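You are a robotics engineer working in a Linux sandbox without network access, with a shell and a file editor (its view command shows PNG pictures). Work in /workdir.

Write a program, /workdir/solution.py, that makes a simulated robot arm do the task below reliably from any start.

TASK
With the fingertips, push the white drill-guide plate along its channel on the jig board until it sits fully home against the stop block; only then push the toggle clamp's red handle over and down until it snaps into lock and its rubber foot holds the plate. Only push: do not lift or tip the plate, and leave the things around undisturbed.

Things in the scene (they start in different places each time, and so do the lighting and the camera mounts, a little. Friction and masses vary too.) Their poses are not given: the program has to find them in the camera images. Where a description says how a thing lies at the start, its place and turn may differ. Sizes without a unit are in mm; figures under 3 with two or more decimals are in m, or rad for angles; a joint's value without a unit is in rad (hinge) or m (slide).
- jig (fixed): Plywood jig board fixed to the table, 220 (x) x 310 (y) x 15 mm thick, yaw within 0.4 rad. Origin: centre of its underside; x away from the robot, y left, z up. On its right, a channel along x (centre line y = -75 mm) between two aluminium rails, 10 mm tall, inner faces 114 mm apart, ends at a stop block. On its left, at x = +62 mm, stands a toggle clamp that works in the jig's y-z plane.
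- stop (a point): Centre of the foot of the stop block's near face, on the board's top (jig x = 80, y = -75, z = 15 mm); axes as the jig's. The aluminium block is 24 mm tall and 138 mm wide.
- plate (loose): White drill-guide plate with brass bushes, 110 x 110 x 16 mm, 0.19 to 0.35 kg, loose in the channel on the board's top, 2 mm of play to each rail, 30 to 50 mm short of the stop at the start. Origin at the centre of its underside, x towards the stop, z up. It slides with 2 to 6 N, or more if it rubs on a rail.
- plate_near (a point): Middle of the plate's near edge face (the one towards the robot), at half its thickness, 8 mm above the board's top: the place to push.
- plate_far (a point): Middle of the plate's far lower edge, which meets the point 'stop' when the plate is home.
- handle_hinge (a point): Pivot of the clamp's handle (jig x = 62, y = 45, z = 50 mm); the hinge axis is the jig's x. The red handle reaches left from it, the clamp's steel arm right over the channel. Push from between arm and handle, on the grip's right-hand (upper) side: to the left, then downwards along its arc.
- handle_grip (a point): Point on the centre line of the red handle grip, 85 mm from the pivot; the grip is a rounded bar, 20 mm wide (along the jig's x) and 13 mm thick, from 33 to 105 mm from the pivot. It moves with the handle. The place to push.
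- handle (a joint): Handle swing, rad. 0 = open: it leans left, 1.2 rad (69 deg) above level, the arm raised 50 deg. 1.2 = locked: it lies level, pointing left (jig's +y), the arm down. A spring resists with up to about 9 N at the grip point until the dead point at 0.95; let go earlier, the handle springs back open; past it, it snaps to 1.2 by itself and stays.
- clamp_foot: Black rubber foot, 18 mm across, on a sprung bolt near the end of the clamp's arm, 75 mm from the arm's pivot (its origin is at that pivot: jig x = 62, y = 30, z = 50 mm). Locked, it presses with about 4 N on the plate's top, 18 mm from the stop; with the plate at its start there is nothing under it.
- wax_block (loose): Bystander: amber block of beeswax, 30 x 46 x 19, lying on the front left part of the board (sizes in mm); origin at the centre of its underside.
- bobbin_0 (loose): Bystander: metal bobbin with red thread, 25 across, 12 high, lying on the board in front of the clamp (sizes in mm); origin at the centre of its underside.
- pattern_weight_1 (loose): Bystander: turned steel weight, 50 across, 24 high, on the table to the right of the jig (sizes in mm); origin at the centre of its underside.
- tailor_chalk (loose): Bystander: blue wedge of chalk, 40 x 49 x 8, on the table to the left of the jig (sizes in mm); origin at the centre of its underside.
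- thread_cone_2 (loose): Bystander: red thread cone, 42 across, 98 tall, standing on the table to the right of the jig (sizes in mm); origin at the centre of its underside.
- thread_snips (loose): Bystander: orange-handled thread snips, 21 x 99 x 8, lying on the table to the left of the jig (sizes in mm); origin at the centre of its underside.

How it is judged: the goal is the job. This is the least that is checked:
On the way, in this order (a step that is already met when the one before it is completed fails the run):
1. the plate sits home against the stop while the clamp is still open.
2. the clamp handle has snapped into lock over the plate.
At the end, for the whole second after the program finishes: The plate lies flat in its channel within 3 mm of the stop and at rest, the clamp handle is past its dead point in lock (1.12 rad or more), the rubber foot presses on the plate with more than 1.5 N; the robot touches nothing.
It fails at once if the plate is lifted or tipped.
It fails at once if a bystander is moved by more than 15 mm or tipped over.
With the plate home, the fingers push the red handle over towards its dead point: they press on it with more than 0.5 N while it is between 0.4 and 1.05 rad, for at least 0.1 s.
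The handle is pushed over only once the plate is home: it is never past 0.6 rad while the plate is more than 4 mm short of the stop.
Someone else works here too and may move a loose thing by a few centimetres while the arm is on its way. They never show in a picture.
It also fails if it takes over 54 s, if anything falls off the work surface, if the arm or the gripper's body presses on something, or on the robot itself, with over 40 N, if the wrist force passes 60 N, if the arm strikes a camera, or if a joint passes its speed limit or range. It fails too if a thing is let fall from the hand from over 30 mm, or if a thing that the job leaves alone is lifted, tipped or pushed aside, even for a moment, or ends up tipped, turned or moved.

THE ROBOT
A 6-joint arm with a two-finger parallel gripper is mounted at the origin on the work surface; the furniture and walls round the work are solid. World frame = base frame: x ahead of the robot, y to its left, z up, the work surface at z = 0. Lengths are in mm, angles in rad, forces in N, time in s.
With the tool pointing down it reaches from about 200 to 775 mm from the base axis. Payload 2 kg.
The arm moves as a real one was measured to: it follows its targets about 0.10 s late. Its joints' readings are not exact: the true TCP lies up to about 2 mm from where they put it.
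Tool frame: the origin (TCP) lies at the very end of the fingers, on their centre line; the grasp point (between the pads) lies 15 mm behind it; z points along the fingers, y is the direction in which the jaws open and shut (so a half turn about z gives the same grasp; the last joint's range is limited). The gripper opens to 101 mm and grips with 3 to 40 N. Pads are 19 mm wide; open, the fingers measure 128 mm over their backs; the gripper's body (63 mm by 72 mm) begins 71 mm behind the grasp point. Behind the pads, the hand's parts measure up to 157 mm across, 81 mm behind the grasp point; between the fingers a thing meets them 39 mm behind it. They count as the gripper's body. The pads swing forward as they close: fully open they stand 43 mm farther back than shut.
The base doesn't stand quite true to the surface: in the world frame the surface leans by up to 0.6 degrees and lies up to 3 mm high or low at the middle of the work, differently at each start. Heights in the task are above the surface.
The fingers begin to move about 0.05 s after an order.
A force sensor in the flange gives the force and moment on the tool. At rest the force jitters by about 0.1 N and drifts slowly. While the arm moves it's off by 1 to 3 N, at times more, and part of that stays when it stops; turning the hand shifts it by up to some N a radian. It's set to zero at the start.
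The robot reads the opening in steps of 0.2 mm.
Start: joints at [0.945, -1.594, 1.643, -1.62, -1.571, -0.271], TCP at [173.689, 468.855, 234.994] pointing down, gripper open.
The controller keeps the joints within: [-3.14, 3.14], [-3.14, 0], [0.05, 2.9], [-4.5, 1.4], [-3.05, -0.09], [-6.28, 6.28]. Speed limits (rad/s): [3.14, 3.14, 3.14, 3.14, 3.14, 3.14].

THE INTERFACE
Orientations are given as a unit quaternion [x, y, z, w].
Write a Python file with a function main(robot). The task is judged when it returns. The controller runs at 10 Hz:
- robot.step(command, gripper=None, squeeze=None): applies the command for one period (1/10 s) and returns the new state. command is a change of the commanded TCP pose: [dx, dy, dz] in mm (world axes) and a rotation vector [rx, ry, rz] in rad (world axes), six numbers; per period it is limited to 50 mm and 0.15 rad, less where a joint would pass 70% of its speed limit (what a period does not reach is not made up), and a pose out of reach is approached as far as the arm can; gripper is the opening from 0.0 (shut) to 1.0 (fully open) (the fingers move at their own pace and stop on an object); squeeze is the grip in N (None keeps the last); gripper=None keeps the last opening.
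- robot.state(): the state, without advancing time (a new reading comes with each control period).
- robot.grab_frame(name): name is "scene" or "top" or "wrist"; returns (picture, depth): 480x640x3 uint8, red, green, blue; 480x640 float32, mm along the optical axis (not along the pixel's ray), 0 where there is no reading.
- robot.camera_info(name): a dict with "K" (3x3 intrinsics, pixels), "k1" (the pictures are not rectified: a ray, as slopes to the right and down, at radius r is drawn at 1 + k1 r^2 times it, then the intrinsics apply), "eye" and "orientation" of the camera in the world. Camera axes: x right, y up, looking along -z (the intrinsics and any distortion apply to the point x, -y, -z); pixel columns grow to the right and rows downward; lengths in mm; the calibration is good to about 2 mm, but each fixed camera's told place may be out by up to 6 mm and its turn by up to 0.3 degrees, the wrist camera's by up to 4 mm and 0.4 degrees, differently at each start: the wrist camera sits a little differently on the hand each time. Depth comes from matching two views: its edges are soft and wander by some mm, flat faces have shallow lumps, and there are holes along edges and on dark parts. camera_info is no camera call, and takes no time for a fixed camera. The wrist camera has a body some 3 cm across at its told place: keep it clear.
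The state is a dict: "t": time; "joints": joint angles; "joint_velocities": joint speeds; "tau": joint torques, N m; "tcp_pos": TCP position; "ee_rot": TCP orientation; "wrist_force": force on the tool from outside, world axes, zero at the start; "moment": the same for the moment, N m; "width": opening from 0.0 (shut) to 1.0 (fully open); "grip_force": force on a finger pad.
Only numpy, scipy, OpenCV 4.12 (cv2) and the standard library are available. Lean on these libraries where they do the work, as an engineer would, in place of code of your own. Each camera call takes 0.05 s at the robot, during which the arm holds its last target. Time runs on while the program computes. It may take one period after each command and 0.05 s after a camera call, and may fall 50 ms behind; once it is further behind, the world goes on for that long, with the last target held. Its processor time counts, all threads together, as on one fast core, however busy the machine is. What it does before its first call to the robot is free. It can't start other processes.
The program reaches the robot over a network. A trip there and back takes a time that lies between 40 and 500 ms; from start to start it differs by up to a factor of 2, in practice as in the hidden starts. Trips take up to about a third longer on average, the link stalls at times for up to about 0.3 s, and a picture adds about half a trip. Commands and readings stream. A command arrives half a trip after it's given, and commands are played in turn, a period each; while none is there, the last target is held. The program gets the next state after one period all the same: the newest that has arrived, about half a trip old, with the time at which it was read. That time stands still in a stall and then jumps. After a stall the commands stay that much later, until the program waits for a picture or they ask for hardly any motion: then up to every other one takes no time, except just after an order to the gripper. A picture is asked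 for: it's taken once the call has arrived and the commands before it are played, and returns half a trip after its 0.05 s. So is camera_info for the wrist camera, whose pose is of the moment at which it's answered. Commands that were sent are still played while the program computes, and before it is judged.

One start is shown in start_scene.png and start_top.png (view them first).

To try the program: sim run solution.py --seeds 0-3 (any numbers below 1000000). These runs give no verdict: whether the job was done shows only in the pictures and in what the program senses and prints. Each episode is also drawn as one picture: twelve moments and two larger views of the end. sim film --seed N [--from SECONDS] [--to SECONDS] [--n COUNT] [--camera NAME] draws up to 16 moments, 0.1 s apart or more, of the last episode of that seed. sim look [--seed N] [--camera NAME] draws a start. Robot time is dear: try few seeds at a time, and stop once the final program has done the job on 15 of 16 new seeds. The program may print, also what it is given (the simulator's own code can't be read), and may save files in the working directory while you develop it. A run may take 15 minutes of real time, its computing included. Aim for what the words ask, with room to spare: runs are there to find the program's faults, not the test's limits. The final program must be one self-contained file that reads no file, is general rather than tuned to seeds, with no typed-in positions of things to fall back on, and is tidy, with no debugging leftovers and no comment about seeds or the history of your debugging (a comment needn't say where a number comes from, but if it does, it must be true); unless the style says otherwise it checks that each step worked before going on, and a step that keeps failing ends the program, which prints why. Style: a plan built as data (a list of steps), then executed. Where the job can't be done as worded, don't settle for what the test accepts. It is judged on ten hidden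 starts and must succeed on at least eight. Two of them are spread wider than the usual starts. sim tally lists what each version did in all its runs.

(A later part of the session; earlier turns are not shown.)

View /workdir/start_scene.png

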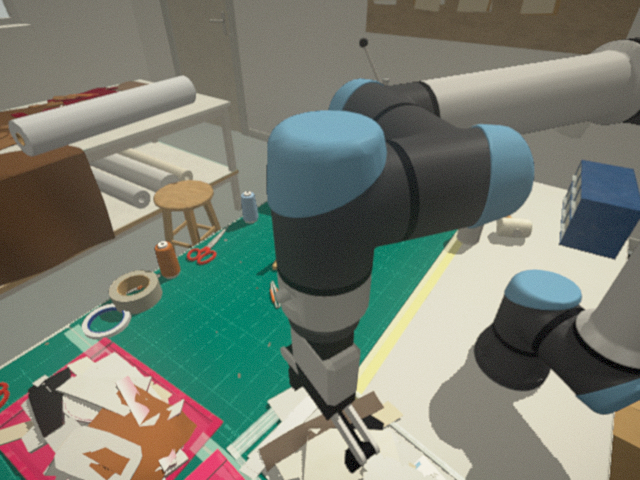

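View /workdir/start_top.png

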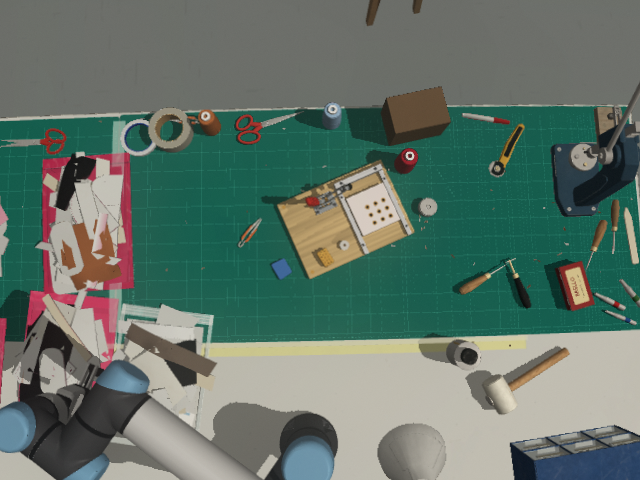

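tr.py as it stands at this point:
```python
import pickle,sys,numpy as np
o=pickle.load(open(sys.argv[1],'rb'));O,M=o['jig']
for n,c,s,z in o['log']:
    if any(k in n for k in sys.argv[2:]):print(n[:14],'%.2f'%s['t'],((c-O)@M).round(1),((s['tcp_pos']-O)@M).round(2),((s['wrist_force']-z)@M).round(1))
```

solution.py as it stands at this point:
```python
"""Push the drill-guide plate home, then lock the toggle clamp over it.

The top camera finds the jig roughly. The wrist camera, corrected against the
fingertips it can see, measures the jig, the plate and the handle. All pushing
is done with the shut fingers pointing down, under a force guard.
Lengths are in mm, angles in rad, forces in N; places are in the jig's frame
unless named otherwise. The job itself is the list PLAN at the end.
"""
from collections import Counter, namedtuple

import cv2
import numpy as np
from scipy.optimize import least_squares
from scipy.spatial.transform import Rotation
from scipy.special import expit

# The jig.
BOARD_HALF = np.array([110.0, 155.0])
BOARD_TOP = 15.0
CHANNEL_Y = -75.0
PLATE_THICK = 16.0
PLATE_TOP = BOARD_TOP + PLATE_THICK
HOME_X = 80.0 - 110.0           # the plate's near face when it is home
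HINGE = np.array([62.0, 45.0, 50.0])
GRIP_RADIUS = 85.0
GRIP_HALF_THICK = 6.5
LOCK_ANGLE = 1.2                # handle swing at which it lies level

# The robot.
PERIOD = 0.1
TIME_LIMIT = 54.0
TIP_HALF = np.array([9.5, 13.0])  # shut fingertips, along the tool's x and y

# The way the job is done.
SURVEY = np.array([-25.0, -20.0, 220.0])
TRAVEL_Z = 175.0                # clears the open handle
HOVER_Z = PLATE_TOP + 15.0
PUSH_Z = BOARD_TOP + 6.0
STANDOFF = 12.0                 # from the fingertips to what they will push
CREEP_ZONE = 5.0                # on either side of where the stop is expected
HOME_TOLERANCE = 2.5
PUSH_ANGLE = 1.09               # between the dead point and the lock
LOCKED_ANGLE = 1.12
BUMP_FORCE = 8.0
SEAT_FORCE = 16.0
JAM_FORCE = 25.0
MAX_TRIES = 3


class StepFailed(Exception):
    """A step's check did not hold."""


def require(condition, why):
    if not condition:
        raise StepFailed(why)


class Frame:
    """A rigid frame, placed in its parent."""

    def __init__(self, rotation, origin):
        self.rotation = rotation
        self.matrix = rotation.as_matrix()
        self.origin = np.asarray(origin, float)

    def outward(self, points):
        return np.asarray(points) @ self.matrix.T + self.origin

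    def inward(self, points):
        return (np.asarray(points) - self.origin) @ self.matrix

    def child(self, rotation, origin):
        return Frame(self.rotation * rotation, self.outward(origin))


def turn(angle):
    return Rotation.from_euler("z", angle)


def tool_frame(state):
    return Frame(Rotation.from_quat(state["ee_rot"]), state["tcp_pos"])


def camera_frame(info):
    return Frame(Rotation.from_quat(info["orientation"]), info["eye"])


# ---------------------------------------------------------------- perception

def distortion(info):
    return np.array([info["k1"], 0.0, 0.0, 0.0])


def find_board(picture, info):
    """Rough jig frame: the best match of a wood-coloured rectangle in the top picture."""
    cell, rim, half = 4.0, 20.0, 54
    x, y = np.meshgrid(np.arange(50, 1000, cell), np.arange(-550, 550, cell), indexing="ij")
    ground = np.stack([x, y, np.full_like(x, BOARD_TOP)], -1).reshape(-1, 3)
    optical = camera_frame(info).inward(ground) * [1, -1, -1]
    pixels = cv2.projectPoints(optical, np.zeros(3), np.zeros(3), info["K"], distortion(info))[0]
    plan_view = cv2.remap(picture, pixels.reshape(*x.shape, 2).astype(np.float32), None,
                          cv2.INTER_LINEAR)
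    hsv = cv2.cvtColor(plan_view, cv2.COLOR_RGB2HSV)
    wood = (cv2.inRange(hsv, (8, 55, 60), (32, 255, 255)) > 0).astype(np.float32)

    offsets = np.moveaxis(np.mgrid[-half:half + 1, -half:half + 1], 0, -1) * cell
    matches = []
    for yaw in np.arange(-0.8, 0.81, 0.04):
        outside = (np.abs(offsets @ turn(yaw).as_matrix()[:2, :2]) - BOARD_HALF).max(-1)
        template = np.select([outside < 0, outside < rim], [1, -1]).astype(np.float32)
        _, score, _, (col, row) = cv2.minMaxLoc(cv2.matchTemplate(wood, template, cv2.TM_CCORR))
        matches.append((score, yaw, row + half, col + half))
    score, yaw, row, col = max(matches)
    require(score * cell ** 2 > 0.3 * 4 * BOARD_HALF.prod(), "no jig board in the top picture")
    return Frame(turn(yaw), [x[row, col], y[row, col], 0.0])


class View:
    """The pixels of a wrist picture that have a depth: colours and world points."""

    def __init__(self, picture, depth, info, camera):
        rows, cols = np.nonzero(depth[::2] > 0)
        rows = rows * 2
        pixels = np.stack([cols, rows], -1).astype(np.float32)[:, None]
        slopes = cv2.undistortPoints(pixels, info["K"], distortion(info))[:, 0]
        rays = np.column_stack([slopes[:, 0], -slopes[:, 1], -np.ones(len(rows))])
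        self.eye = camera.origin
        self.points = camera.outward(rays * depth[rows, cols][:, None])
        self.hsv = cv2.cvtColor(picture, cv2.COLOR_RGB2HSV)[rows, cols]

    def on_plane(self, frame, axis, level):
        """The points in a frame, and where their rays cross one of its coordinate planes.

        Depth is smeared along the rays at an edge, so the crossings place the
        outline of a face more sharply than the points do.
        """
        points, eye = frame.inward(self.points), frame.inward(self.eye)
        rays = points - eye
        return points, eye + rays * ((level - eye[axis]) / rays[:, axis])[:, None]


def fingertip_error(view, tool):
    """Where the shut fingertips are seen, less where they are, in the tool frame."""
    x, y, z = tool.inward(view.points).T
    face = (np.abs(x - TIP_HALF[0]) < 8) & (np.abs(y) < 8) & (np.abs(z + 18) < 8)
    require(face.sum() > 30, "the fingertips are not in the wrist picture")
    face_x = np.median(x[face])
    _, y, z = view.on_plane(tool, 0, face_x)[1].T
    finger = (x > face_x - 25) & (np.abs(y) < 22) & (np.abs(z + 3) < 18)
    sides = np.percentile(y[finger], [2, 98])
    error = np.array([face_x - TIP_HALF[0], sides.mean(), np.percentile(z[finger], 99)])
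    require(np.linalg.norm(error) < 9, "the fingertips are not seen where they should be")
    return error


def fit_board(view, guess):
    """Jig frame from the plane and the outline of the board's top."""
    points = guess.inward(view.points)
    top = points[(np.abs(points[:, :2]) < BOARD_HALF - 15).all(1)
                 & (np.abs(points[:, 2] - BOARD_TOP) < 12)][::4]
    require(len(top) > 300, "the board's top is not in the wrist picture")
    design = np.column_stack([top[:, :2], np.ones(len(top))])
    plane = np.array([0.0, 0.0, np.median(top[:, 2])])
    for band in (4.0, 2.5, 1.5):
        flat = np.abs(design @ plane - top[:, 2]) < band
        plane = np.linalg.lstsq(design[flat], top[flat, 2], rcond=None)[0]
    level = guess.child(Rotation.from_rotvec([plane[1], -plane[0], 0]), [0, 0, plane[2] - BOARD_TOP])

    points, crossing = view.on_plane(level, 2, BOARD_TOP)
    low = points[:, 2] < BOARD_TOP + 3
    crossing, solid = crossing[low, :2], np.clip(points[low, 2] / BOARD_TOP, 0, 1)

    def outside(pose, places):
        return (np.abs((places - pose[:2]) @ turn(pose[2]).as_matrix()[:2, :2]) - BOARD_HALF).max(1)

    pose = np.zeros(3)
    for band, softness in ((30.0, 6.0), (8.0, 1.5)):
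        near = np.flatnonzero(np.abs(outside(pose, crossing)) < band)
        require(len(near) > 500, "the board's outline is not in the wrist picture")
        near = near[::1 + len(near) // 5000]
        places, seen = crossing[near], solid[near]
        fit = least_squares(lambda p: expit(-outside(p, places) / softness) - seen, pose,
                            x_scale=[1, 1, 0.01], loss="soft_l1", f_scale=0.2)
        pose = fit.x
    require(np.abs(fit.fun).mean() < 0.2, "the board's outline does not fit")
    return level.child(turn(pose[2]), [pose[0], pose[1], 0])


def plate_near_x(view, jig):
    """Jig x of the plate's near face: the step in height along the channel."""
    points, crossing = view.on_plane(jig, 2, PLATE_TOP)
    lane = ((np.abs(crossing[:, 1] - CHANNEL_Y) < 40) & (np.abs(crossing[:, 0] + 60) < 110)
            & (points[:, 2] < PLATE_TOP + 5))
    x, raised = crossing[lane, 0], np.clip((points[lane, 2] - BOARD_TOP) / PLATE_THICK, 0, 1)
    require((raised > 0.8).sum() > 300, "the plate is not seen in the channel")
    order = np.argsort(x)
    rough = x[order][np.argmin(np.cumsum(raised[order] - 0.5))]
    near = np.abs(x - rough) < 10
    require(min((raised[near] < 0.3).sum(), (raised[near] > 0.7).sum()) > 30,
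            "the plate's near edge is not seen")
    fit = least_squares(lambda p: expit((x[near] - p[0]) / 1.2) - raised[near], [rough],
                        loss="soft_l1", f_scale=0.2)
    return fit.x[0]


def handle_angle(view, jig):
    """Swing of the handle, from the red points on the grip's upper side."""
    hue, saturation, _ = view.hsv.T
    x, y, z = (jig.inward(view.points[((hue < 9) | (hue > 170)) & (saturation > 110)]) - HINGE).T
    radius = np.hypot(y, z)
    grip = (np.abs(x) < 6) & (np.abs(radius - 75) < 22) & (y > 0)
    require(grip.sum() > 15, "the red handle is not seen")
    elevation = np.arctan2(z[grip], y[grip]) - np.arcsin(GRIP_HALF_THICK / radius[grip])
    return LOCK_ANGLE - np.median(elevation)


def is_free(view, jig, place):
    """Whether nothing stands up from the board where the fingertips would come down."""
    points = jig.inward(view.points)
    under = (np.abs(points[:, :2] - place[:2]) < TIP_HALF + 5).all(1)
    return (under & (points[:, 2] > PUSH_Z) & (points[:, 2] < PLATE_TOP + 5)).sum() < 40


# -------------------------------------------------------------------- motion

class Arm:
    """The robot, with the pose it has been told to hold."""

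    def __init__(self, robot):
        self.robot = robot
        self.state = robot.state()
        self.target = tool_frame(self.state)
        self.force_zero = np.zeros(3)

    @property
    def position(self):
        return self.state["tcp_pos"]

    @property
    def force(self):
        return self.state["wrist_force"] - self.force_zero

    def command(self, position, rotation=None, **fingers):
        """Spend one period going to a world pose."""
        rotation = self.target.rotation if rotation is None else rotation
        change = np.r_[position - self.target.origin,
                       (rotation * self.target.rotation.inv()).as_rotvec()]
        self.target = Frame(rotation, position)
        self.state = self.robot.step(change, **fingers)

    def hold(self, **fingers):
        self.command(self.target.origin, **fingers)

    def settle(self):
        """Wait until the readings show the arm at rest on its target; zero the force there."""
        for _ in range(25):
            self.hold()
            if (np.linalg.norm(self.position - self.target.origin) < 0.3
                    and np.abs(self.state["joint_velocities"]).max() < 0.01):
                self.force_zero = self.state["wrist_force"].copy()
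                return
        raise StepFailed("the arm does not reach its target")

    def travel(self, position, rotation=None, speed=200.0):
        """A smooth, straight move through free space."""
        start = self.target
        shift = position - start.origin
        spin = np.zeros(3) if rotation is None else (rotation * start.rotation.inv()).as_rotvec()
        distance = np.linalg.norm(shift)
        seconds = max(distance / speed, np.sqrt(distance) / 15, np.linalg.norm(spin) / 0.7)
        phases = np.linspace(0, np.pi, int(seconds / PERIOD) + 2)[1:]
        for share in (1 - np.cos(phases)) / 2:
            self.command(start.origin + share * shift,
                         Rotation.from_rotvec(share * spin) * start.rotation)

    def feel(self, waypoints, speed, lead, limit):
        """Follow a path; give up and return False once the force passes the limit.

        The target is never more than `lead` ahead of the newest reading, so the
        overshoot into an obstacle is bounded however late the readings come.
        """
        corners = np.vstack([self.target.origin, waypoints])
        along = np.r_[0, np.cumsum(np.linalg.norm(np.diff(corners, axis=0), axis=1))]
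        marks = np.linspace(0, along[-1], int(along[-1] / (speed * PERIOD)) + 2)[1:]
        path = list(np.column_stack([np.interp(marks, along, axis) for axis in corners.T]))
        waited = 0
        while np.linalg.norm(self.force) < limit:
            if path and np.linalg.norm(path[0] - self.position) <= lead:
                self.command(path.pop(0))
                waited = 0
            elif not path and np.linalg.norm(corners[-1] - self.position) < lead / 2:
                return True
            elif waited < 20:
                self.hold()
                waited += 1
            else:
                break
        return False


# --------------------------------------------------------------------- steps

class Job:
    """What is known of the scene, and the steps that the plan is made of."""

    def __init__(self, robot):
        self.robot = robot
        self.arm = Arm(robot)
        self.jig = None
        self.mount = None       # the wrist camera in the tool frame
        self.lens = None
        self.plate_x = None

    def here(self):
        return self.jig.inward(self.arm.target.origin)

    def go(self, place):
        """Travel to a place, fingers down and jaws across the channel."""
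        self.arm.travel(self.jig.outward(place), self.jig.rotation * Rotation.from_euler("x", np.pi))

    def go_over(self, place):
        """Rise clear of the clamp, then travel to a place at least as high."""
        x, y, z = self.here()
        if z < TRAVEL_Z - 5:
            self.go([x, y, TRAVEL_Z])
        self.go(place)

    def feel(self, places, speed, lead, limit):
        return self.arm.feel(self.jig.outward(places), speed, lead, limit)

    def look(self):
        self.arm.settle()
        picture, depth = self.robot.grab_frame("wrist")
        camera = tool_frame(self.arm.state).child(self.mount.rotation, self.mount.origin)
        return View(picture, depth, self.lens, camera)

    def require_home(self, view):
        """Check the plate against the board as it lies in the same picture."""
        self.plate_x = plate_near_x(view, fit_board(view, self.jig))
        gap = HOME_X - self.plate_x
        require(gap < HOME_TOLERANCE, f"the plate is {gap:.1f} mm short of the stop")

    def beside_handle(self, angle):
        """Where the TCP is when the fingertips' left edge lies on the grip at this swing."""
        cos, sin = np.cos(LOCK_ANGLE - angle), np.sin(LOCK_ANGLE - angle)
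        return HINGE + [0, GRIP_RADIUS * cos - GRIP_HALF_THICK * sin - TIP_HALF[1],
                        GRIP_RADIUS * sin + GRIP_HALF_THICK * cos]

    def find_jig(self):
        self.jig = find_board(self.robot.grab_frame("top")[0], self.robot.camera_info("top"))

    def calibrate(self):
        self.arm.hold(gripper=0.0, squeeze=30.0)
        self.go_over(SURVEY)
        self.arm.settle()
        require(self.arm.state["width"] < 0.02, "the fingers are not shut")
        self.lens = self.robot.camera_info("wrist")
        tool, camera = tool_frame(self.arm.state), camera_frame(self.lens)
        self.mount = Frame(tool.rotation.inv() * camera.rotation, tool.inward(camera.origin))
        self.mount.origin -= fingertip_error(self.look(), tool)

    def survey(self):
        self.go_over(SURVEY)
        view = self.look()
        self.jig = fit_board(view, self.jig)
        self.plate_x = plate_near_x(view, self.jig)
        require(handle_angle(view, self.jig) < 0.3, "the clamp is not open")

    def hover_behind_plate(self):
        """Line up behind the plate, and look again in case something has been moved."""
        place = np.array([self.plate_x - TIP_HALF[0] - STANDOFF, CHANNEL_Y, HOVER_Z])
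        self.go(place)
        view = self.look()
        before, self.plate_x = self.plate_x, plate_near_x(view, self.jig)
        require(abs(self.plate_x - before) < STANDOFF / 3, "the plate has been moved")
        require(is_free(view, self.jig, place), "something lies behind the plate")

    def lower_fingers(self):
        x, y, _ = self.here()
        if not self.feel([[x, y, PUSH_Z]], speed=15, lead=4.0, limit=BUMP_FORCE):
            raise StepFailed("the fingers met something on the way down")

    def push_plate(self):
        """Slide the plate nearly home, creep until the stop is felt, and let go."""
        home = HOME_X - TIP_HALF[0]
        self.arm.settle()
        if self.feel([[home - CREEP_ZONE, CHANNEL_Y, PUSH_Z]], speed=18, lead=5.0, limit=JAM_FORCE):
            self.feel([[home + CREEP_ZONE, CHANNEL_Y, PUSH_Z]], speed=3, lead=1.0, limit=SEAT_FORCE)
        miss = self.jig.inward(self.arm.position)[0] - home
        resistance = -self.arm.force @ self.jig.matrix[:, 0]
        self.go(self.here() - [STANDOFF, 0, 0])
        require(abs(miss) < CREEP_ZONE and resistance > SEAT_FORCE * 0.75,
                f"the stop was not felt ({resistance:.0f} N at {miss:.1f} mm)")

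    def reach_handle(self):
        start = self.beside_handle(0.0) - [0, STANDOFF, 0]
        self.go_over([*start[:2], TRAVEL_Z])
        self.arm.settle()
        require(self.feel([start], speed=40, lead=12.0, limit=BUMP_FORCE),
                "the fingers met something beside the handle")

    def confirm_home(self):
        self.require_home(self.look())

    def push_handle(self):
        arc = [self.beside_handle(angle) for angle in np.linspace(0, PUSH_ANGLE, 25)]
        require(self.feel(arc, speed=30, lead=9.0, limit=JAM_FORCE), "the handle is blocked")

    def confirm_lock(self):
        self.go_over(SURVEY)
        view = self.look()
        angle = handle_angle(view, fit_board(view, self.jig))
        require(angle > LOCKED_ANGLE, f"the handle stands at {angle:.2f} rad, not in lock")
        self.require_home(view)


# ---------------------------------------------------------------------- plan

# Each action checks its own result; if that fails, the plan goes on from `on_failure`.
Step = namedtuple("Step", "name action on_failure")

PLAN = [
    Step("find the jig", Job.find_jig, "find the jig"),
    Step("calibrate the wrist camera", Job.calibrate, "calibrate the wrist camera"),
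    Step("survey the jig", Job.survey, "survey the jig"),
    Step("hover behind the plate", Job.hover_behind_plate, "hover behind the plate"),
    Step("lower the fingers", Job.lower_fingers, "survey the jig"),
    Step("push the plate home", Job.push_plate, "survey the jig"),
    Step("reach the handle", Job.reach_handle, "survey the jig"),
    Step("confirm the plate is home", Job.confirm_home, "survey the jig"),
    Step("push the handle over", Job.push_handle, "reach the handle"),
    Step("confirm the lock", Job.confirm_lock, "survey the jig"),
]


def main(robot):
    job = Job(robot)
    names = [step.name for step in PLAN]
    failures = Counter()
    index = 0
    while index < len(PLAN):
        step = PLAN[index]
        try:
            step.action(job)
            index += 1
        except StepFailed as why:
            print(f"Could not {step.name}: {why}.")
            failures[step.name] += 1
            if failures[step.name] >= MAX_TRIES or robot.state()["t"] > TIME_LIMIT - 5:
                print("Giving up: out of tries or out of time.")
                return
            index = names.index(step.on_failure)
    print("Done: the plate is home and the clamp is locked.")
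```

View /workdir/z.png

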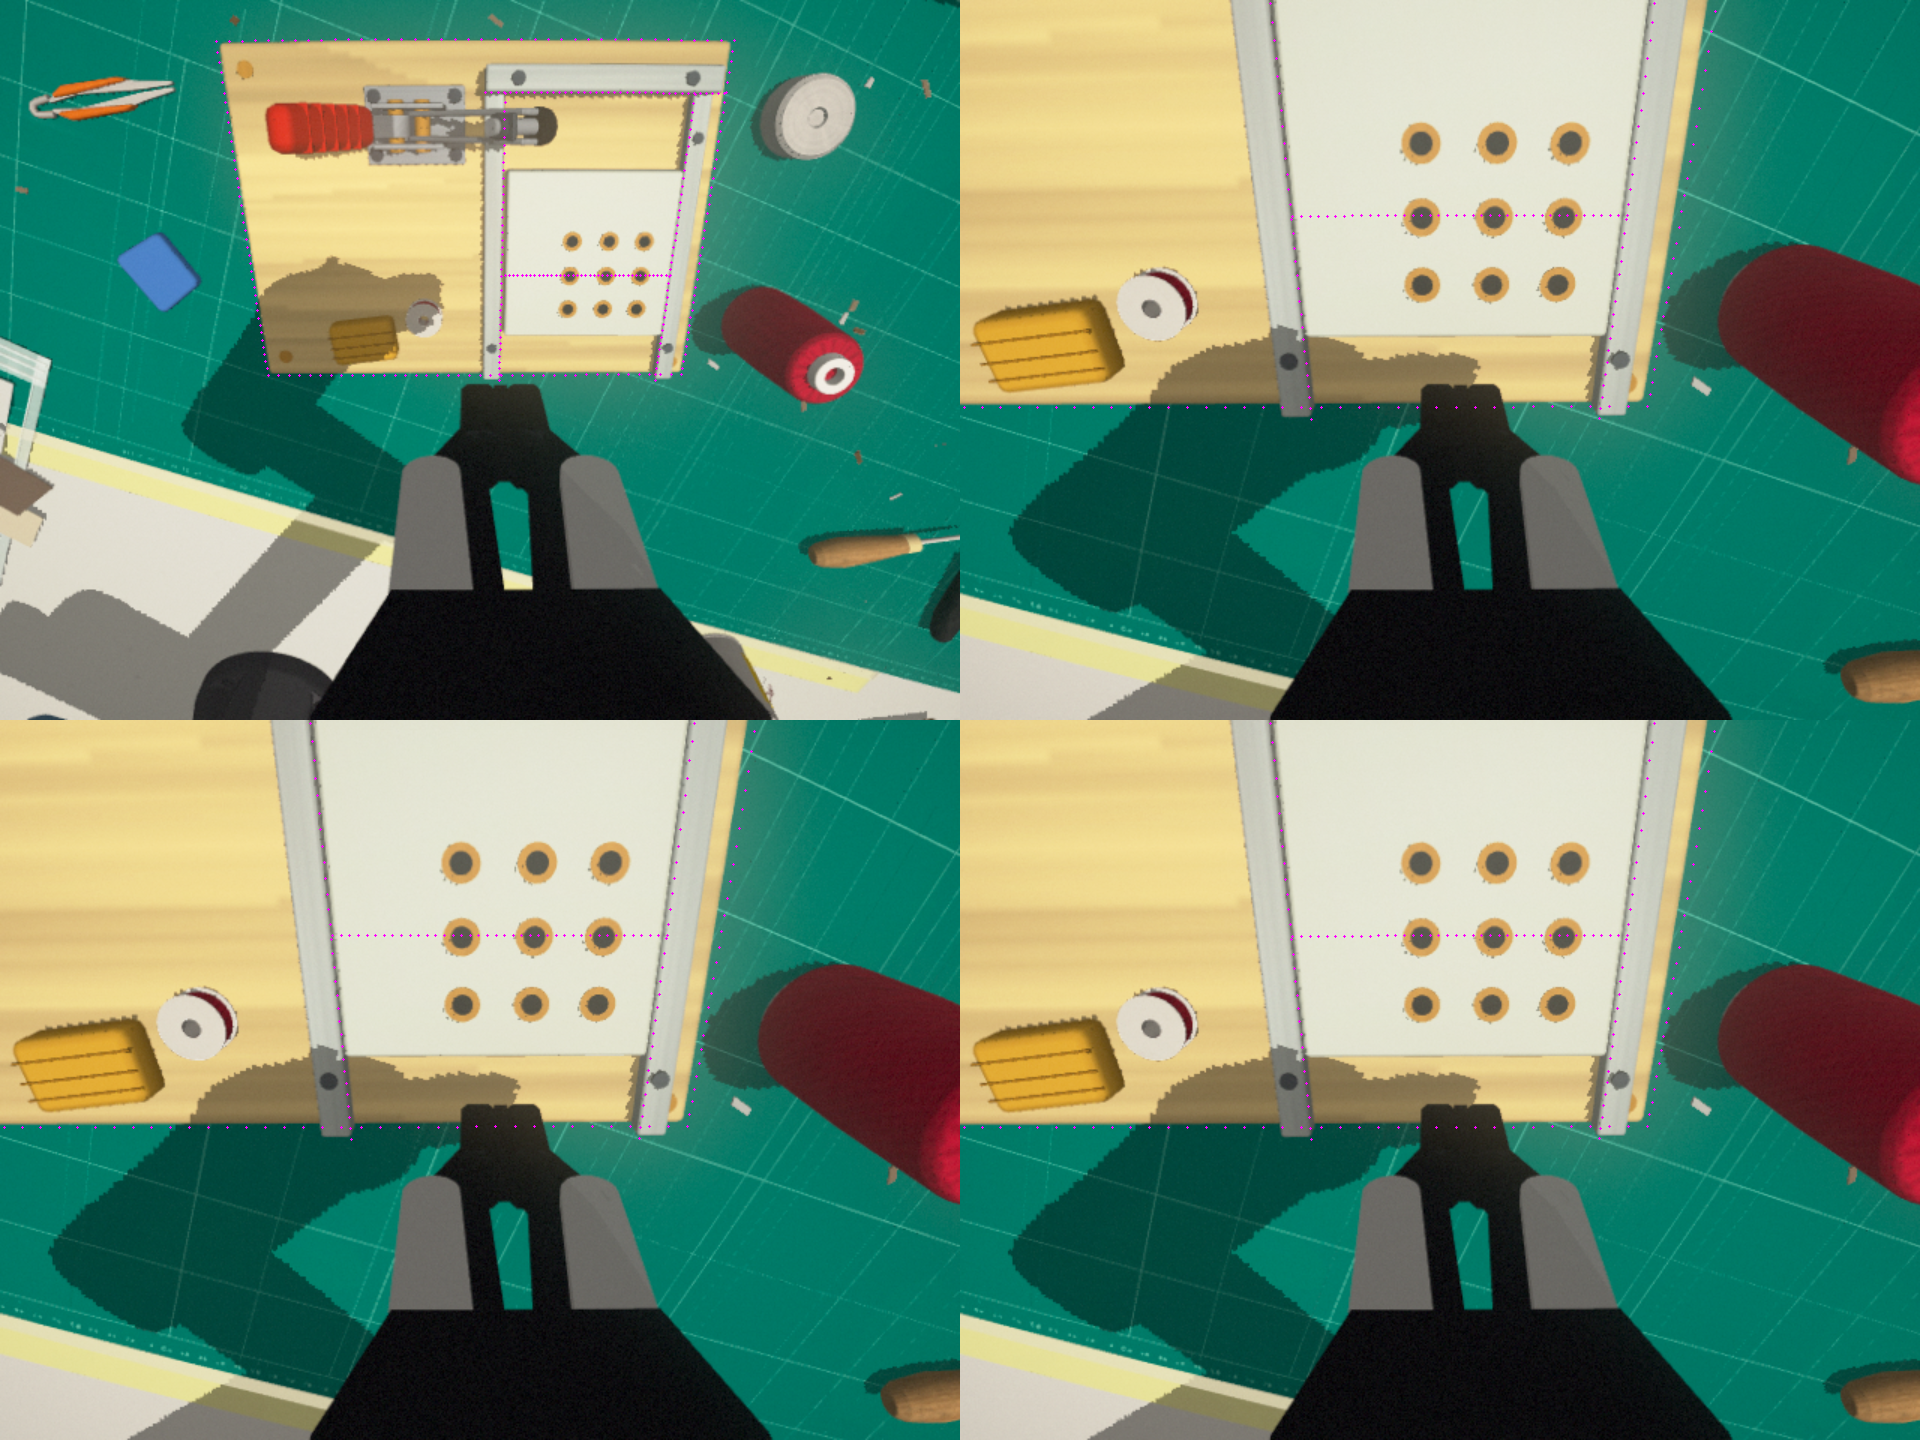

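```bash
cd /workdir; python3 - <<'E'
s=open('solution.py').read()
s=s.replace("""cv2.COLOR_RGB2HSV)[rows, cols]
""","""cv2.COLOR_RGB2HSV)[rows, cols]
        spread = cv2.morphologyEx(depth, cv2.MORPH_GRADIENT, np.ones((3, 3), np.uint8))
        self.firm = spread[rows, cols] < 4.0    # not smeared across an edge
""")
s=s.replace("""    points = jig.inward(view.points)
    under""","""    points = jig.inward(view.points[view.firm])
    under""")
open('solution.py','w').write(s)
E
cat solution.py dbg_tail.py > dbg.py; rm data/r_*; sim run dbg.py --seeds 1; python3 tr.py data/r_* lower push
```

```text
seed 1: ran (37.28 s, 0.24 s of it while the program computed)
  peaks (forces smoothed over 0.04 s; joint_speed as a share of its limit): {'wrist_N': 12.25, 'joint_speed': 0.24}
  printed:
    0.1 find the jig | jig[542. -18.   0.] 0.360
    3.9 calibrate the wr | tip[ 0.2 -2.9 -2.4] Fmax 3.3 at [-123.4  383.5  230. ]
    4.3 survey the jig | jig[547.7 -30.3  -0.9] 0.359 plate -72.3 handle -0.002 Fmax 0.4 at [-27.9  -7.  220.7]
    5.8 hover behind the | plate -72.2 Fmax 3.1 at [-89.9 -70.9  56.3]
    7.6 lower the finger | Fmax 1.2 at [-93.8 -75.   45.1]
    15.1 push the plate h | Fmax 11.9 at [-39.1 -75.2  21.1]
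    Could not push the plate home: the stop was not felt (10 N at 0.4 mm).
    17.1 survey the jig | jig[547.7 -30.4  -0.8] 0.360 plate -29.5 handle -0.001 Fmax 2.8 at [-50.1 -75.1  98.9]
    18.5 hover behind the | plate -28.7 Fmax 2.1 at [-35.7 -43.9 145.3]
    20.3 lower the finger | Fmax 1.0 at [-51.  -75.   30.6]
    25.4 push the plate h | Fmax 12.7 at [-39.2 -75.1  21. ]
    Could not push the plate home: the stop was not felt (10 N at 0.3 mm).
    27.4 survey the jig | jig[547.5 -30.1  -0.9] 0.359 plate -28.6 handle 0.001 Fmax 2.1 at [-49.  -73.2 176.7]
    28.9 hover behind the | plate -28.5 Fmax 2.7 at [-28.5 -29.2 192.9]
    30.7 lower the finger | Fmax 1.3 at [-50.2 -75.   26.1]
    35.9 push the plate h | Fmax 13.6 at [-38.9 -75.1  21. ]
    Could not push the plate home: the stop was not felt (11 N at 0.6 mm).
    Giving up: out of tries or out of time.
seed 1 drawn, picture: /workdir/pics/film_4_1.png
1 run
lower the fing 5.88 [-93.7 -75.3  44.6] [-93.66 -75.31  46.04] [-0.   0.1  0.4]
lower the fing 5.98 [-93.7 -75.3  43.1] [-93.63 -75.33  45.22] [-1.1  0.   0.3]
lower the fing 6.08 [-93.7 -75.3  41.7] [-93.65 -75.34  43.82] [ 0.5 -0.6  0.8]
lower the fing 6.18 [-93.7 -75.3  40.2] [-93.65 -75.33  42.36] [-0.3 -0.2  0.1]
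lower the fing 6.28 [-93.7 -75.3  38.7] [-93.65 -75.33  41.  ] [-0.4  0.1  0.2]
lower the fing 6.38 [-93.7 -75.3  37.2] [-93.66 -75.33  39.4 ] [-0.6 -0.1  0.1]
lower the fing 6.48 [-93.7 -75.3  35.8] [-93.65 -75.34  37.95] [ 0.6 -0.6 -0.2]
lower the fing 6.58 [-93.7 -75.3  34.3] [-93.66 -75.32  36.48] [ 0.5 -0.2  0.3]
lower the fing 6.68 [-93.7 -75.3  32.8] [-93.66 -75.31  34.98] [ 0.  -0.3  0.4]
lower the fing 6.78 [-93.7 -75.3  31.4] [-93.65 -75.35  33.53] [ 0.1 -0.2  0.3]
lower the fing 6.88 [-93.7 -75.3  29.9] [-93.66 -75.31  32.18] [ 0.7 -0.1  0.2]
lower the fing 6.98 [-93.7 -75.3  28.4] [-93.67 -75.34  30.59] [ 0.8 -0.4  0.4]
lower the fing 7.08 [-93.7 -75.3  27. ] [-93.65 -75.32  29.13] [ 0.2 -0.8  0.4]
lower the fing 7.18 [-93.7 -75.3  25.5] [-93.67 -75.33  27.64] [-0.5 -0.2 -0.2]
lower the fing 7.28 [-93.7 -75.3  24. ] [-93.69 -75.32  26.28] [-0.1 -0.8  0.2]
lower the fing 7.38 [-93.7 -75.3  22.5] [-93.67 -75.32  24.69] [-0.3 -0.8  0.7]
lower the fing 7.48 [-93.7 -75.3  21.1] [-93.67 -75.34  23.26] [-0.3 -0.   0.5]
lower the fing 7.58 [-93.7 -75.3  21.1] [-93.68 -75.34  21.79] [-0.1 -0.3  0.4]
push the plate 7.68 [-93.7 -75.3  21.1] [-93.71 -75.27  21.12] [ 0.4 -0.7  0.4]
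push the plate 7.78 [-91.9 -75.3  21.1] [-93.68 -75.3   21.06] [0.1 0.2 0.1]
push the plate 7.88 [-90.1 -75.3  21.1] [-92.63 -75.31  21.08] [-0.1  0.  -0.3]
push the plate 7.98 [-88.4 -75.3  21.1] [-90.96 -75.34  21.09] [-0.1 -0.4  0.4]
push the plate 8.08 [-86.6 -75.3  21.1] [-89.22 -75.33  21.08] [-0.5  0.5  0.2]
push the plate 8.18 [-84.9 -75.3  21.1] [-87.46 -75.32  21.08] [-0.1  0.2 -0.1]
push the plate 8.28 [-83.1 -75.3  21.1] [-85.68 -75.31  21.07] [-1.2  0.6 -0.1]
push the plate 8.38 [-81.3 -75.3  21.1] [-83.94 -75.31  21.06] [-0.8  0.4  0.1]
push the plate 8.48 [-79.6 -75.3  21.1] [-82.26 -75.34  21.05] [-1.9  0.6  0.5]
push the plate 8.58 [-77.8 -75.3  21.1] [-80.55 -75.35  21.05] [-2.1  0.6  0.1]
push the plate 8.68 [-76.1 -75.3  21.1] [-78.78 -75.33  21.04] [-2.1  0.3  0.1]
push the plate 8.78 [-74.3 -75.3  21.1] [-77.01 -75.36  21.06] [-1.6  0.9  0.1]
push the plate 8.88 [-72.5 -75.3  21.1] [-75.19 -75.36  21.1 ] [-2.4  0.3  0.7]
push the plate 8.98 [-70.8 -75.3  21.1] [-73.48 -75.38  21.07] [-2.2  0.7  0. ]
push the plate 9.08 [-69.  -75.3  21.1] [-71.74 -75.38  21.06] [-1.7 -0.3  0.4]
push the plate 9.18 [-67.2 -75.3  21. ] [-69.97 -75.34  21.03] [-1.7  0.   0.9]
push the plate 9.28 [-65.5 -75.3  21. ] [-68.18 -75.37  21.08] [-1.9  1.   0.5]
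push the plate 9.38 [-63.7 -75.3  21. ] [-66.42 -75.37  21.08] [-2.7  0.6  0.5]
push the plate 9.48 [-62.  -75.3  21. ] [-64.65 -75.38  21.08] [-1.8  0.   0.5]
push the plate 9.58 [-60.2 -75.3  21. ] [-62.88 -75.36  21.09] [-2.1  1.1  1.3]
push the plate 9.68 [-58.4 -75.3  21. ] [-61.12 -75.38  21.09] [-1.7  0.2  1.1]
push the plate 9.78 [-56.7 -75.3  21. ] [-59.39 -75.37  21.07] [-2.9  0.3  1.3]
push the plate 9.88 [-54.9 -75.3  21. ] [-57.62 -75.38  21.09] [-2.7  0.4  0.7]
push the plate 9.98 [-53.1 -75.3  21. ] [-55.86 -75.38  21.08] [-2.5  0.4  0.3]
push the plate 10.08 [-51.4 -75.3  21. ] [-54.09 -75.39  21.09] [-1.6 -0.1  1.3]
push the plate 10.18 [-49.6 -75.3  21. ] [-52.31 -75.39  21.11] [-1.4  0.2  1.6]
push the plate 10.28 [-47.9 -75.3  21. ] [-50.55 -75.39  21.11] [-2.  -0.2  1.1]
push the plate 10.38 [-46.1 -75.3  21. ] [-48.79 -75.39  21.1 ] [-2.1  0.2  1.5]
push the plate 10.48 [-44.3 -75.3  21. ] [-47.04 -75.38  21.1 ] [-1.5  0.4  2. ]
push the plate 10.58 [-44.3 -75.3  21. ] [-45.32 -75.39  21.08] [-1.6  0.7  1. ]
push the plate 10.68 [-44.3 -75.3  21. ] [-44.54 -75.39  21.1 ] [-2.1  0.1  1. ]
push the plate 10.78 [-44.  -75.3  21. ] [-44.47 -75.38  21.08] [-1.9  0.3  0.9]
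push the plate 10.88 [-43.7 -75.3  21. ] [-44.29 -75.37  21.08] [-1.5 -0.1  1. ]
push the plate 10.98 [-43.5 -75.3  21. ] [-43.99 -75.39  21.11] [-1.8  0.2  1. ]
push the plate 11.08 [-43.2 -75.3  21. ] [-43.7  -75.39  21.1 ] [-1.9  0.5  1.3]
push the plate 11.18 [-42.9 -75.3  21. ] [-43.41 -75.41  21.11] [-1.8  0.3  1. ]
push the plate 11.28 [-42.6 -75.3  21. ] [-43.13 -75.39  21.08] [-2.1 -0.2  0.9]
push the plate 11.38 [-42.3 -75.3  21. ] [-42.81 -75.41  21.12] [-1.7  0.   1.1]
push the plate 11.48 [-42.  -75.3  21. ] [-42.53 -75.37  21.08] [-1.9 -0.2  1.2]
push the plate 11.58 [-41.7 -75.3  21. ] [-42.25 -75.37  21.06] [-1.6 -0.1  1.1]
push the plate 11.68 [-41.4 -75.3  21. ] [-41.95 -75.38  21.08] [-2.2 -0.4  0.8]
push the plate 11.78 [-41.1 -75.3  21. ] [-41.65 -75.38  21.12] [-2.   0.1  0.7]
push the plate 11.88 [-40.8 -75.3  21. ] [-41.36 -75.37  21.1 ] [-2.3 -0.1  0.9]
push the plate 11.98 [-40.5 -75.3  21. ] [-41.04 -75.37  21.1 ] [-2.2 -0.5  1. ]
push the plate 12.08 [-40.2 -75.3  21. ] [-40.77 -75.4   21.1 ] [-2.2 -0.6  1. ]
push the plate 12.18 [-39.9 -75.3  21. ] [-40.46 -75.38  21.09] [-2.3 -0.3  1.1]
push the plate 12.28 [-39.6 -75.3  21. ] [-40.17 -75.4   21.12] [-2.3 -0.1  1.3]
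push the plate 12.38 [-39.3 -75.3  21. ] [-39.89 -75.4   21.1 ] [-2.4 -0.2  1.3]
push the plate 12.48 [-39.  -75.3  21. ] [-39.58 -75.37  21.09] [-2.6  0.1  1.9]
push the plate 12.58 [-38.7 -75.3  21. ] [-39.29 -75.4   21.11] [-2.3  0.5  1.8]
push the plate 12.68 [-38.5 -75.3  21. ] [-39.12 -75.43  21.08] [-4.1  0.3  3.2]
push the plate 12.78 [-38.2 -75.3  21. ] [-39.01 -75.48  21.08] [-6.7  0.8  4.6]
push the plate 12.88 [-38.2 -75.3  21. ] [-38.94 -75.5   21.07] [-8.9  1.1  6.3]
push the plate 12.97 [-38.2 -75.3  21. ] [-38.95 -75.47  21.05] [-9.4  1.2  6.5]
push the plate 13.08 [-38.2 -75.3  21. ] [-38.92 -75.51  21.09] [-9.6  1.3  6.7]
push the plate 13.18 [-38.2 -75.3  21. ] [-38.91 -75.51  21.09] [-9.5  1.3  6.6]
push the plate 13.28 [-38.2 -75.3  21. ] [-38.94 -75.49  21.06] [-9.7  1.3  6.5]
push the plate 13.38 [-38.2 -75.3  21. ] [-38.93 -75.53  21.09] [-9.5  1.5  6.7]
push the plate 13.47 [-38.2 -75.3  21. ] [-38.92 -75.53  21.11] [-9.7  1.3  6.6]
push the plate 13.58 [-38.2 -75.3  21. ] [-38.93 -75.5   21.08] [-9.7  1.3  6.6]
push the plate 13.68 [-38.2 -75.3  21. ] [-38.93 -75.53  21.11] [-9.4  1.3  6.5]
push the plate 13.78 [-38.2 -75.3  21. ] [-38.94 -75.49  21.06] [-9.6  1.3  6.6]
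push the plate 13.88 [-38.2 -75.3  21. ] [-38.92 -75.53  21.1 ] [-9.5  1.2  6.6]
push the plate 13.98 [-38.2 -75.3  21. ] [-38.93 -75.52  21.11] [-9.5  1.3  6.7]
push the plate 14.08 [-38.2 -75.3  21. ] [-38.93 -75.5   21.07] [-9.5  1.4  6.7]
push the plate 14.18 [-38.2 -75.3  21. ] [-38.92 -75.52  21.1 ] [-9.4  1.1  6.8]
push the plate 14.28 [-38.2 -75.3  21. ] [-38.94 -75.5   21.08] [-9.4  1.4  6.7]
push the plate 14.38 [-38.2 -75.3  21. ] [-38.95 -75.52  21.08] [-9.7  1.2  6.6]
push the plate 14.47 [-38.2 -75.3  21. ] [-38.92 -75.53  21.11] [-9.5  1.3  6.5]
push the plate 14.58 [-38.2 -75.3  21. ] [-38.93 -75.51  21.09] [-9.8  1.4  6.5]
push the plate 14.68 [-38.2 -75.3  21. ] [-38.94 -75.53  21.09] [-9.6  1.3  6.6]
push the plate 14.78 [-38.2 -75.3  21. ] [-38.92 -75.52  21.09] [-9.6  1.2  6.7]
push the plate 14.88 [-41.2 -75.3  21. ] [-38.98 -75.54  21.07] [-9.1  1.2  6.5]
push the plate 14.98 [-47.2 -75.3  21. ] [-40.07 -75.34  21.04] [ 0.1 -0.1 -0. ]
push the plate 15.07 [-50.2 -75.3  21. ] [-44.1  -75.31  21.01] [ 0.4 -0.2 -0.2]
lower the fing 18.62 [-50.7 -75.4  44.6] [-50.73 -75.45  46.09] [-0.4  0.   0.1]
lower the fing 18.72 [-50.7 -75.4  43.2] [-50.71 -75.48  45.4 ] [-0.2 -0.3 -0. ]
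lower the fing 18.82 [-50.7 -75.4  41.7] [-50.75 -75.45  43.86] [ 0.2 -0.   0.1]
lower the fing 18.93 [-50.7 -75.4  40.2] [-50.74 -75.45  42.39] [-0.1 -0.1  0.4]
lower the fing 19.02 [-50.7 -75.4  38.8] [-50.75 -75.47  40.92] [-0.5 -0.1  0. ]
lower the fing 19.12 [-50.7 -75.4  37.3] [-50.74 -75.43  39.44] [-0.6 -0.3 -0.4]
lower the fing 19.23 [-50.7 -75.4  35.8] [-50.73 -75.46  37.99] [ 0.1 -0.1  0.2]
lower the fing 19.32 [-50.7 -75.4  34.3] [-50.74 -75.44  36.5 ] [ 0.1 -0.2 -0.2]
lower the fing 19.43 [-50.7 -75.4  32.9] [-50.74 -75.44  35.03] [ 0.3 -0.1 -0.1]
lower the fing 19.52 [-50.7 -75.4  31.4] [-50.72 -75.45  33.57] [-0.4 -0.5 -0.5]
lower the fing 19.62 [-50.7 -75.4  29.9] [-50.74 -75.44  32.09] [-0.5  0.2  0. ]
lower the fing 19.72 [-50.7 -75.4  28.5] [-50.74 -75.45  30.73] [-0.9  0.5 -0. ]
lower the fing 19.82 [-50.7 -75.4  27. ] [-50.74 -75.43  29.13] [-0.3 -0.3 -0.1]
lower the fing 19.93 [-50.7 -75.4  25.5] [-50.73 -75.45  27.68] [-0.3  0.  -0.5]
lower the fing 20.02 [-50.7 -75.4  24.1] [-50.73 -75.43  26.21] [-0.3  0.3 -0.3]
lower the fing 20.12 [-50.7 -75.4  22.6] [-50.72 -75.46  24.88] [-0.2  0.6 -0.3]
lower the fing 20.23 [-50.7 -75.4  21.1] [-50.73 -75.44  23.27] [-0.3  0.5  0.2]
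lower the fing 20.32 [-50.7 -75.4  21.1] [-50.73 -75.45  21.83] [-0.   0.3 -0.7]
push the plate 20.43 [-50.7 -75.4  21.1] [-50.76 -75.42  21.18] [ 0.4  0.5 -0.9]
push the plate 20.52 [-49.1 -75.4  21.1] [-50.71 -75.41  21.12] [-0.3 -0.2  0.4]
push the plate 20.62 [-47.5 -75.4  21.1] [-49.76 -75.42  21.13] [-1.  -1.1  0.6]
push the plate 20.73 [-45.9 -75.4  21.1] [-48.26 -75.43  21.11] [-1.4 -0.7  1.3]
push the plate 20.82 [-44.3 -75.4  21.1] [-46.62 -75.43  21.13] [-1.2 -0.6  0.8]
push the plate 20.93 [-44.3 -75.4  21.1] [-45.04 -75.46  21.13] [-0.9 -0.3  0.4]
push the plate 21.02 [-44.3 -75.4  21.1] [-44.36 -75.44  21.1 ] [-0.6 -0.3  0.6]
push the plate 21.12 [-44.  -75.4  21.1] [-44.27 -75.42  21.1 ] [-0.8 -0.5  0.6]
push the plate 21.23 [-43.7 -75.4  21.1] [-44.12 -75.44  21.11] [-0.7 -0.7  0.3]
push the plate 21.32 [-43.4 -75.4  21.1] [-43.82 -75.44  21.12] [-0.6 -0.3  0.6]
push the plate 21.43 [-43.1 -75.4  21.1] [-43.53 -75.44  21.12] [-0.7 -0.4  0.8]
push the plate 21.52 [-42.8 -75.4  21.1] [-43.22 -75.45  21.12] [-0.7 -0.2  0.8]
push the plate 21.62 [-42.5 -75.4  21.1] [-42.96 -75.43  21.12] [-0.8 -0.2  0.9]
push the plate 21.73 [-42.2 -75.4  21.1] [-42.66 -75.43  21.1 ] [-1.1 -0.4  0.9]
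push the plate 21.82 [-41.9 -75.4  21.1] [-42.34 -75.41  21.11] [-0.5 -0.1  1. ]
push the plate 21.93 [-41.6 -75.4  21.1] [-42.05 -75.4   21.11] [-1.1 -0.3  0.6]
push the plate 22.02 [-41.3 -75.4  21.1] [-41.77 -75.44  21.13] [-1.1 -0.3  0.5]
push the plate 22.12 [-41.  -75.4  21.1] [-41.47 -75.44  21.13] [-1.  -0.3  0.4]
push the plate 22.23 [-40.7 -75.4  21.1] [-41.17 -75.42  21.11] [-0.8 -0.6  0.6]
push the plate 22.32 [-40.4 -75.4  21.1] [-40.85 -75.46  21.15] [-0.8 -0.2  0.4]
push the plate 22.43 [-40.1 -75.4  21.1] [-40.57 -75.45  21.12] [-0.9 -0.3  0.5]
push the plate 22.52 [-39.9 -75.4  21.1] [-40.29 -75.41  21.12] [-1.2 -0.4  1. ]
push the plate 22.62 [-39.6 -75.4  21.1] [-40.   -75.44  21.1 ] [-1.3 -0.   1. ]
push the plate 22.73 [-39.3 -75.4  21.1] [-39.69 -75.43  21.11] [-0.7 -0.1  0.8]
push the plate 22.82 [-39.  -75.4  21.1] [-39.41 -75.43  21.11] [-0.6 -0.3  0.9]
push the plate 22.93 [-38.7 -75.4  21.1] [-39.13 -75.45  21.15] [-1.4  0.   1.5]
push the plate 23.02 [-38.4 -75.4  21.1] [-39.06 -75.47  21.12] [-3.9  0.9  3.5]
push the plate 23.12 [-38.1 -75.4  21.1] [-38.99 -75.45  21.11] [-7.   1.5  5.6]
push the plate 23.23 [-38.1 -75.4  21.1] [-38.95 -75.46  21.09] [-9.   1.9  7.3]
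push the plate 23.32 [-38.1 -75.4  21.1] [-38.94 -75.49  21.1 ] [-10.    2.1   7.6]
push the plate 23.42 [-38.1 -75.4  21.1] [-38.93 -75.47  21.08] [-9.8  2.   7.8]
push the plate 23.52 [-38.1 -75.4  21.1] [-38.93 -75.47  21.08] [-9.7  2.   7.7]
push the plate 23.62 [-38.1 -75.4  21.1] [-38.92 -75.49  21.1 ] [-9.8  2.   7.9]
push the plate 23.73 [-38.1 -75.4  21.1] [-38.92 -75.47  21.08] [-9.9  2.1  7.6]
push the plate 23.82 [-38.1 -75.4  21.1] [-38.93 -75.47  21.1 ] [-9.6  1.9  7.7]
push the plate 23.93 [-38.1 -75.4  21.1] [-38.94 -75.47  21.09] [-9.9  2.1  7.7]
push the plate 24.02 [-38.1 -75.4  21.1] [-38.94 -75.47  21.07] [-9.7  2.1  7.7]
push the plate 24.12 [-38.1 -75.4  21.1] [-38.95 -75.46  21.08] [-9.8  1.9  7.8]
push the plate 24.23 [-38.1 -75.4  21.1] [-38.93 -75.51  21.11] [-9.8  2.1  7.7]
push the plate 24.32 [-38.1 -75.4  21.1] [-38.92 -75.5   21.1 ] [-9.7  2.3  7.8]
push the plate 24.43 [-38.1 -75.4  21.1] [-38.93 -75.5   21.11] [-9.8  2.   7.5]
push the plate 24.52 [-38.1 -75.4  21.1] [-38.94 -75.48  21.07] [-9.7  2.1  7.6]
push the plate 24.62 [-38.1 -75.4  21.1] [-38.93 -75.49  21.1 ] [-9.9  2.3  7.6]
push the plate 24.73 [-38.1 -75.4  21.1] [-38.93 -75.48  21.09] [-9.8  2.1  7.8]
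push the plate 24.82 [-38.1 -75.4  21.1] [-38.94 -75.49  21.08] [-9.7  2.1  7.6]
push the plate 24.92 [-38.1 -75.4  21.1] [-38.94 -75.49  21.09] [-9.9  2.2  7.7]
push the plate 25.02 [-38.1 -75.4  21.1] [-38.93 -75.47  21.09] [-9.8  2.1  7.8]
push the plate 25.12 [-38.1 -75.4  21.1] [-38.93 -75.48  21.11] [-10.    2.1   7.5]
push the plate 25.23 [-41.1 -75.4  21.1] [-38.99 -75.55  21.11] [-9.   1.9  7.1]
push the plate 25.32 [-47.1 -75.4  21.1] [-40.03 -75.42  21.09] [ 0.3 -0.1  1. ]
push the plate 25.43 [-50.1 -75.4  21.1] [-44.46 -75.46  21.1 ] [-0.9 -0.1  1. ]
lower the fing 29.02 [-50.1 -75.   44.5] [-50.13 -75.01  45.98] [0.2 0.  0.2]
lower the fing 29.12 [-50.1 -75.   43.1] [-50.11 -75.04  45.19] [ 0.8  0.1 -0.3]
lower the fing 29.23 [-50.1 -75.   41.6] [-50.13 -74.99  43.73] [-0.2  0.2  0.2]
lower the fing 29.32 [-50.1 -75.   40.1] [-50.14 -75.01  42.29] [-1.1 -0.5  0.3]
lower the fing 29.43 [-50.1 -75.   38.6] [-50.12 -74.99  40.79] [-0.4 -0.4  0.7]
lower the fing 29.52 [-50.1 -75.   37.2] [-50.15 -75.    39.32] [-0.  -0.2  0.9]
lower the fing 29.62 [-50.1 -75.   35.7] [-50.15 -75.01  37.87] [-0.  -0.7  0.6]
lower the fing 29.73 [-50.1 -75.   34.2] [-50.14 -75.01  36.4 ] [-0.3 -0.5  0.5]
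lower the fing 29.82 [-50.1 -75.   32.8] [-50.13 -75.    34.93] [-0.3 -0.6  0.3]
lower the fing 29.93 [-50.1 -75.   31.3] [-50.15 -75.    33.44] [-0.1 -0.4  0.7]
lower the fing 30.02 [-50.1 -75.   29.8] [-50.16 -75.01  31.99] [-0.6 -0.8  0.7]
lower the fing 30.12 [-50.1 -75.   28.4] [-50.15 -75.    30.5 ] [-0.3  0.   1. ]
lower the fing 30.23 [-50.1 -75.   26.9] [-50.15 -75.01  29.04] [0.5 0.1 0.1]
lower the fing 30.32 [-50.1 -75.   25.4] [-50.17 -75.02  27.55] [-0.2  0.1  0.2]
lower the fing 30.43 [-50.1 -75.   23.9] [-50.15 -75.02  26.1 ] [ 1.2 -0.3  0.4]
lower the fing 30.52 [-50.1 -75.   22.5] [-50.15 -75.03  24.62] [ 0.5 -0.1  0.5]
lower the fing 30.62 [-50.1 -75.   21. ] [-50.14 -75.02  23.16] [ 0.1 -0.5  0.5]
lower the fing 30.73 [-50.1 -75.   21. ] [-50.15 -75.    21.7 ] [0.3 0.1 0.3]
push the plate 30.82 [-50.1 -75.   21. ] [-50.19 -75.    21.05] [ 0.4 -0.2  0.4]
push the plate 30.92 [-48.7 -75.   21. ] [-50.13 -75.    21.01] [-0.1 -0.3  0.2]
push the plate 31.02 [-47.3 -75.   21. ] [-49.31 -74.99  21.  ] [-0.7 -0.4 -0.5]
push the plate 31.12 [-45.9 -75.   21. ] [-47.97 -75.03  21.01] [-0.8 -0.3 -0.2]
push the plate 31.23 [-44.5 -75.   21. ] [-46.57 -75.01  21.01] [-0.9 -0.1  0.1]
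push the plate 31.32 [-44.5 -75.   21. ] [-45.2  -75.    20.99] [-1.3 -0.3 -0.5]
push the plate 31.43 [-44.2 -75.   21. ] [-44.56 -75.01  21.  ] [-1.  -0.6  0.1]
push the plate 31.52 [-43.9 -75.   21. ] [-44.36 -74.99  20.98] [-1.1 -0.5 -0.4]
push the plate 31.62 [-43.6 -75.   21. ] [-44.06 -74.99  21.  ] [-1.4 -0.4 -0. ]
push the plate 31.73 [-43.3 -75.   21. ] [-43.77 -75.01  20.99] [-1.6 -0.2 -0.1]
push the plate 31.82 [-43. -75.  21.] [-43.46 -75.02  21.  ] [-1.6 -0.  -0.1]
push the plate 31.93 [-42.7 -75.   21. ] [-43.15 -74.99  21.01] [-1.4 -0.  -0.6]
push the plate 32.02 [-42.4 -75.   21. ] [-42.9  -75.    20.99] [-1.1  0.2 -0.4]
push the plate 32.12 [-42.1 -75.   21. ] [-42.56 -74.99  21.01] [-1.2 -0.1 -0.4]
push the plate 32.23 [-41.9 -75.   21. ] [-42.29 -75.01  21.01] [-1.5 -0.1 -0.3]
push the plate 32.33 [-41.6 -75.   21. ] [-42.   -75.01  21.  ] [-1.6 -0.1 -0.1]
push the plate 32.42 [-41.3 -75.   21. ] [-41.71 -75.01  21.01] [-1.2  0.3 -0. ]
push the plate 32.52 [-41. -75.  21.] [-41.42 -75.01  21.01] [-1.3  0.2  0.2]
push the plate 32.62 [-40.7 -75.   21. ] [-41.1  -75.01  21.02] [-1.6  0.1  0.1]
push the plate 32.73 [-40.4 -75.   21. ] [-40.8  -75.01  21.01] [-1.5  0.   0.4]
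push the plate 32.83 [-40.1 -75.   21. ] [-40.53 -75.    20.98] [-1.3  0.1 -0. ]
push the plate 32.92 [-39.8 -75.   21. ] [-40.24 -75.03  21.03] [-1.2 -0.1  0.2]
push the plate 33.02 [-39.5 -75.   21. ] [-39.93 -75.02  21.01] [-1.4 -0.   0.1]
push the plate 33.12 [-39.2 -75.   21. ] [-39.64 -74.99  20.99] [-1.7 -0.  -0.1]
push the plate 33.23 [-38.9 -75.   21. ] [-39.33 -75.    21.01] [-1.6 -0.1  0.4]
push the plate 33.33 [-38.6 -75.   21. ] [-39.13 -75.02  21.01] [-3.   0.1  1.4]
push the plate 33.42 [-38.3 -75.   21. ] [-39.06 -75.04  20.99] [-5.7  0.6  3.1]
push the plate 33.52 [-38.3 -75.   21. ] [-38.98 -75.05  20.99] [-8.3  1.5  4.8]
push the plate 33.62 [-38. -75.  21.] [-38.99 -75.06  20.98] [-9.1  1.4  5.3]
push the plate 33.73 [-38. -75.  21.] [-38.94 -75.05  20.98] [-10.7   1.7   6.7]
push the plate 33.83 [-38. -75.  21.] [-38.94 -75.07  20.97] [-11.3   2.    7. ]
push the plate 33.92 [-38. -75.  21.] [-38.94 -75.03  20.94] [-11.3   2.    6.8]
push the plate 34.02 [-38. -75.  21.] [-38.91 -75.04  20.97] [-11.4   2.    6.8]
push the plate 34.12 [-38. -75.  21.] [-38.96 -75.07  20.97] [-11.4   1.8   6.8]
push the plate 34.23 [-38. -75.  21.] [-38.94 -75.05  20.95] [-11.4   1.9   6.9]
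push the plate 34.33 [-38. -75.  21.] [-38.92 -75.06  20.98] [-11.4   1.9   7. ]
push the plate 34.42 [-38. -75.  21.] [-38.93 -75.04  20.96] [-11.4   1.8   6.8]
push the plate 34.52 [-38. -75.  21.] [-38.92 -75.06  20.97] [-11.4   1.9   7. ]
push the plate 34.62 [-38. -75.  21.] [-38.93 -75.03  20.95] [-11.4   2.1   7.1]
push the plate 34.73 [-38. -75.  21.] [-38.92 -75.06  20.97] [-11.4   1.8   6.9]
push the plate 34.83 [-38. -75.  21.] [-38.92 -75.05  20.97] [-11.3   1.8   6.7]
push the plate 34.92 [-38. -75.  21.] [-38.92 -75.07  20.98] [-11.4   1.9   6.8]
push the plate 35.02 [-38. -75.  21.] [-38.92 -75.05  20.96] [-11.4   1.8   7. ]
push the plate 35.12 [-38. -75.  21.] [-38.93 -75.05  20.98] [-11.4   1.9   6.9]
push the plate 35.23 [-38. -75.  21.] [-38.92 -75.05  20.97] [-11.5   1.9   7. ]
push the plate 35.33 [-38. -75.  21.] [-38.93 -75.04  20.97] [-11.5   1.8   7. ]
push the plate 35.42 [-38. -75.  21.] [-38.92 -75.05  20.98] [-11.4   1.8   7.1]
push the plate 35.52 [-38. -75.  21.] [-38.91 -75.06  20.98] [-11.3   1.9   7. ]
push the plate 35.62 [-38. -75.  21.] [-38.91 -75.05  20.97] [-11.5   1.9   7.1]
push the plate 35.73 [-41. -75.  21.] [-38.98 -75.12  20.98] [-10.6   1.8   6.5]
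push the plate 35.83 [-47. -75.  21.] [-39.99 -75.    21.  ] [-0.2  0.7 -0.2]
push the plate 35.92 [-50. -75.  21.] [-44.37 -75.01  20.99] [-0.7  0.   0.9]
```

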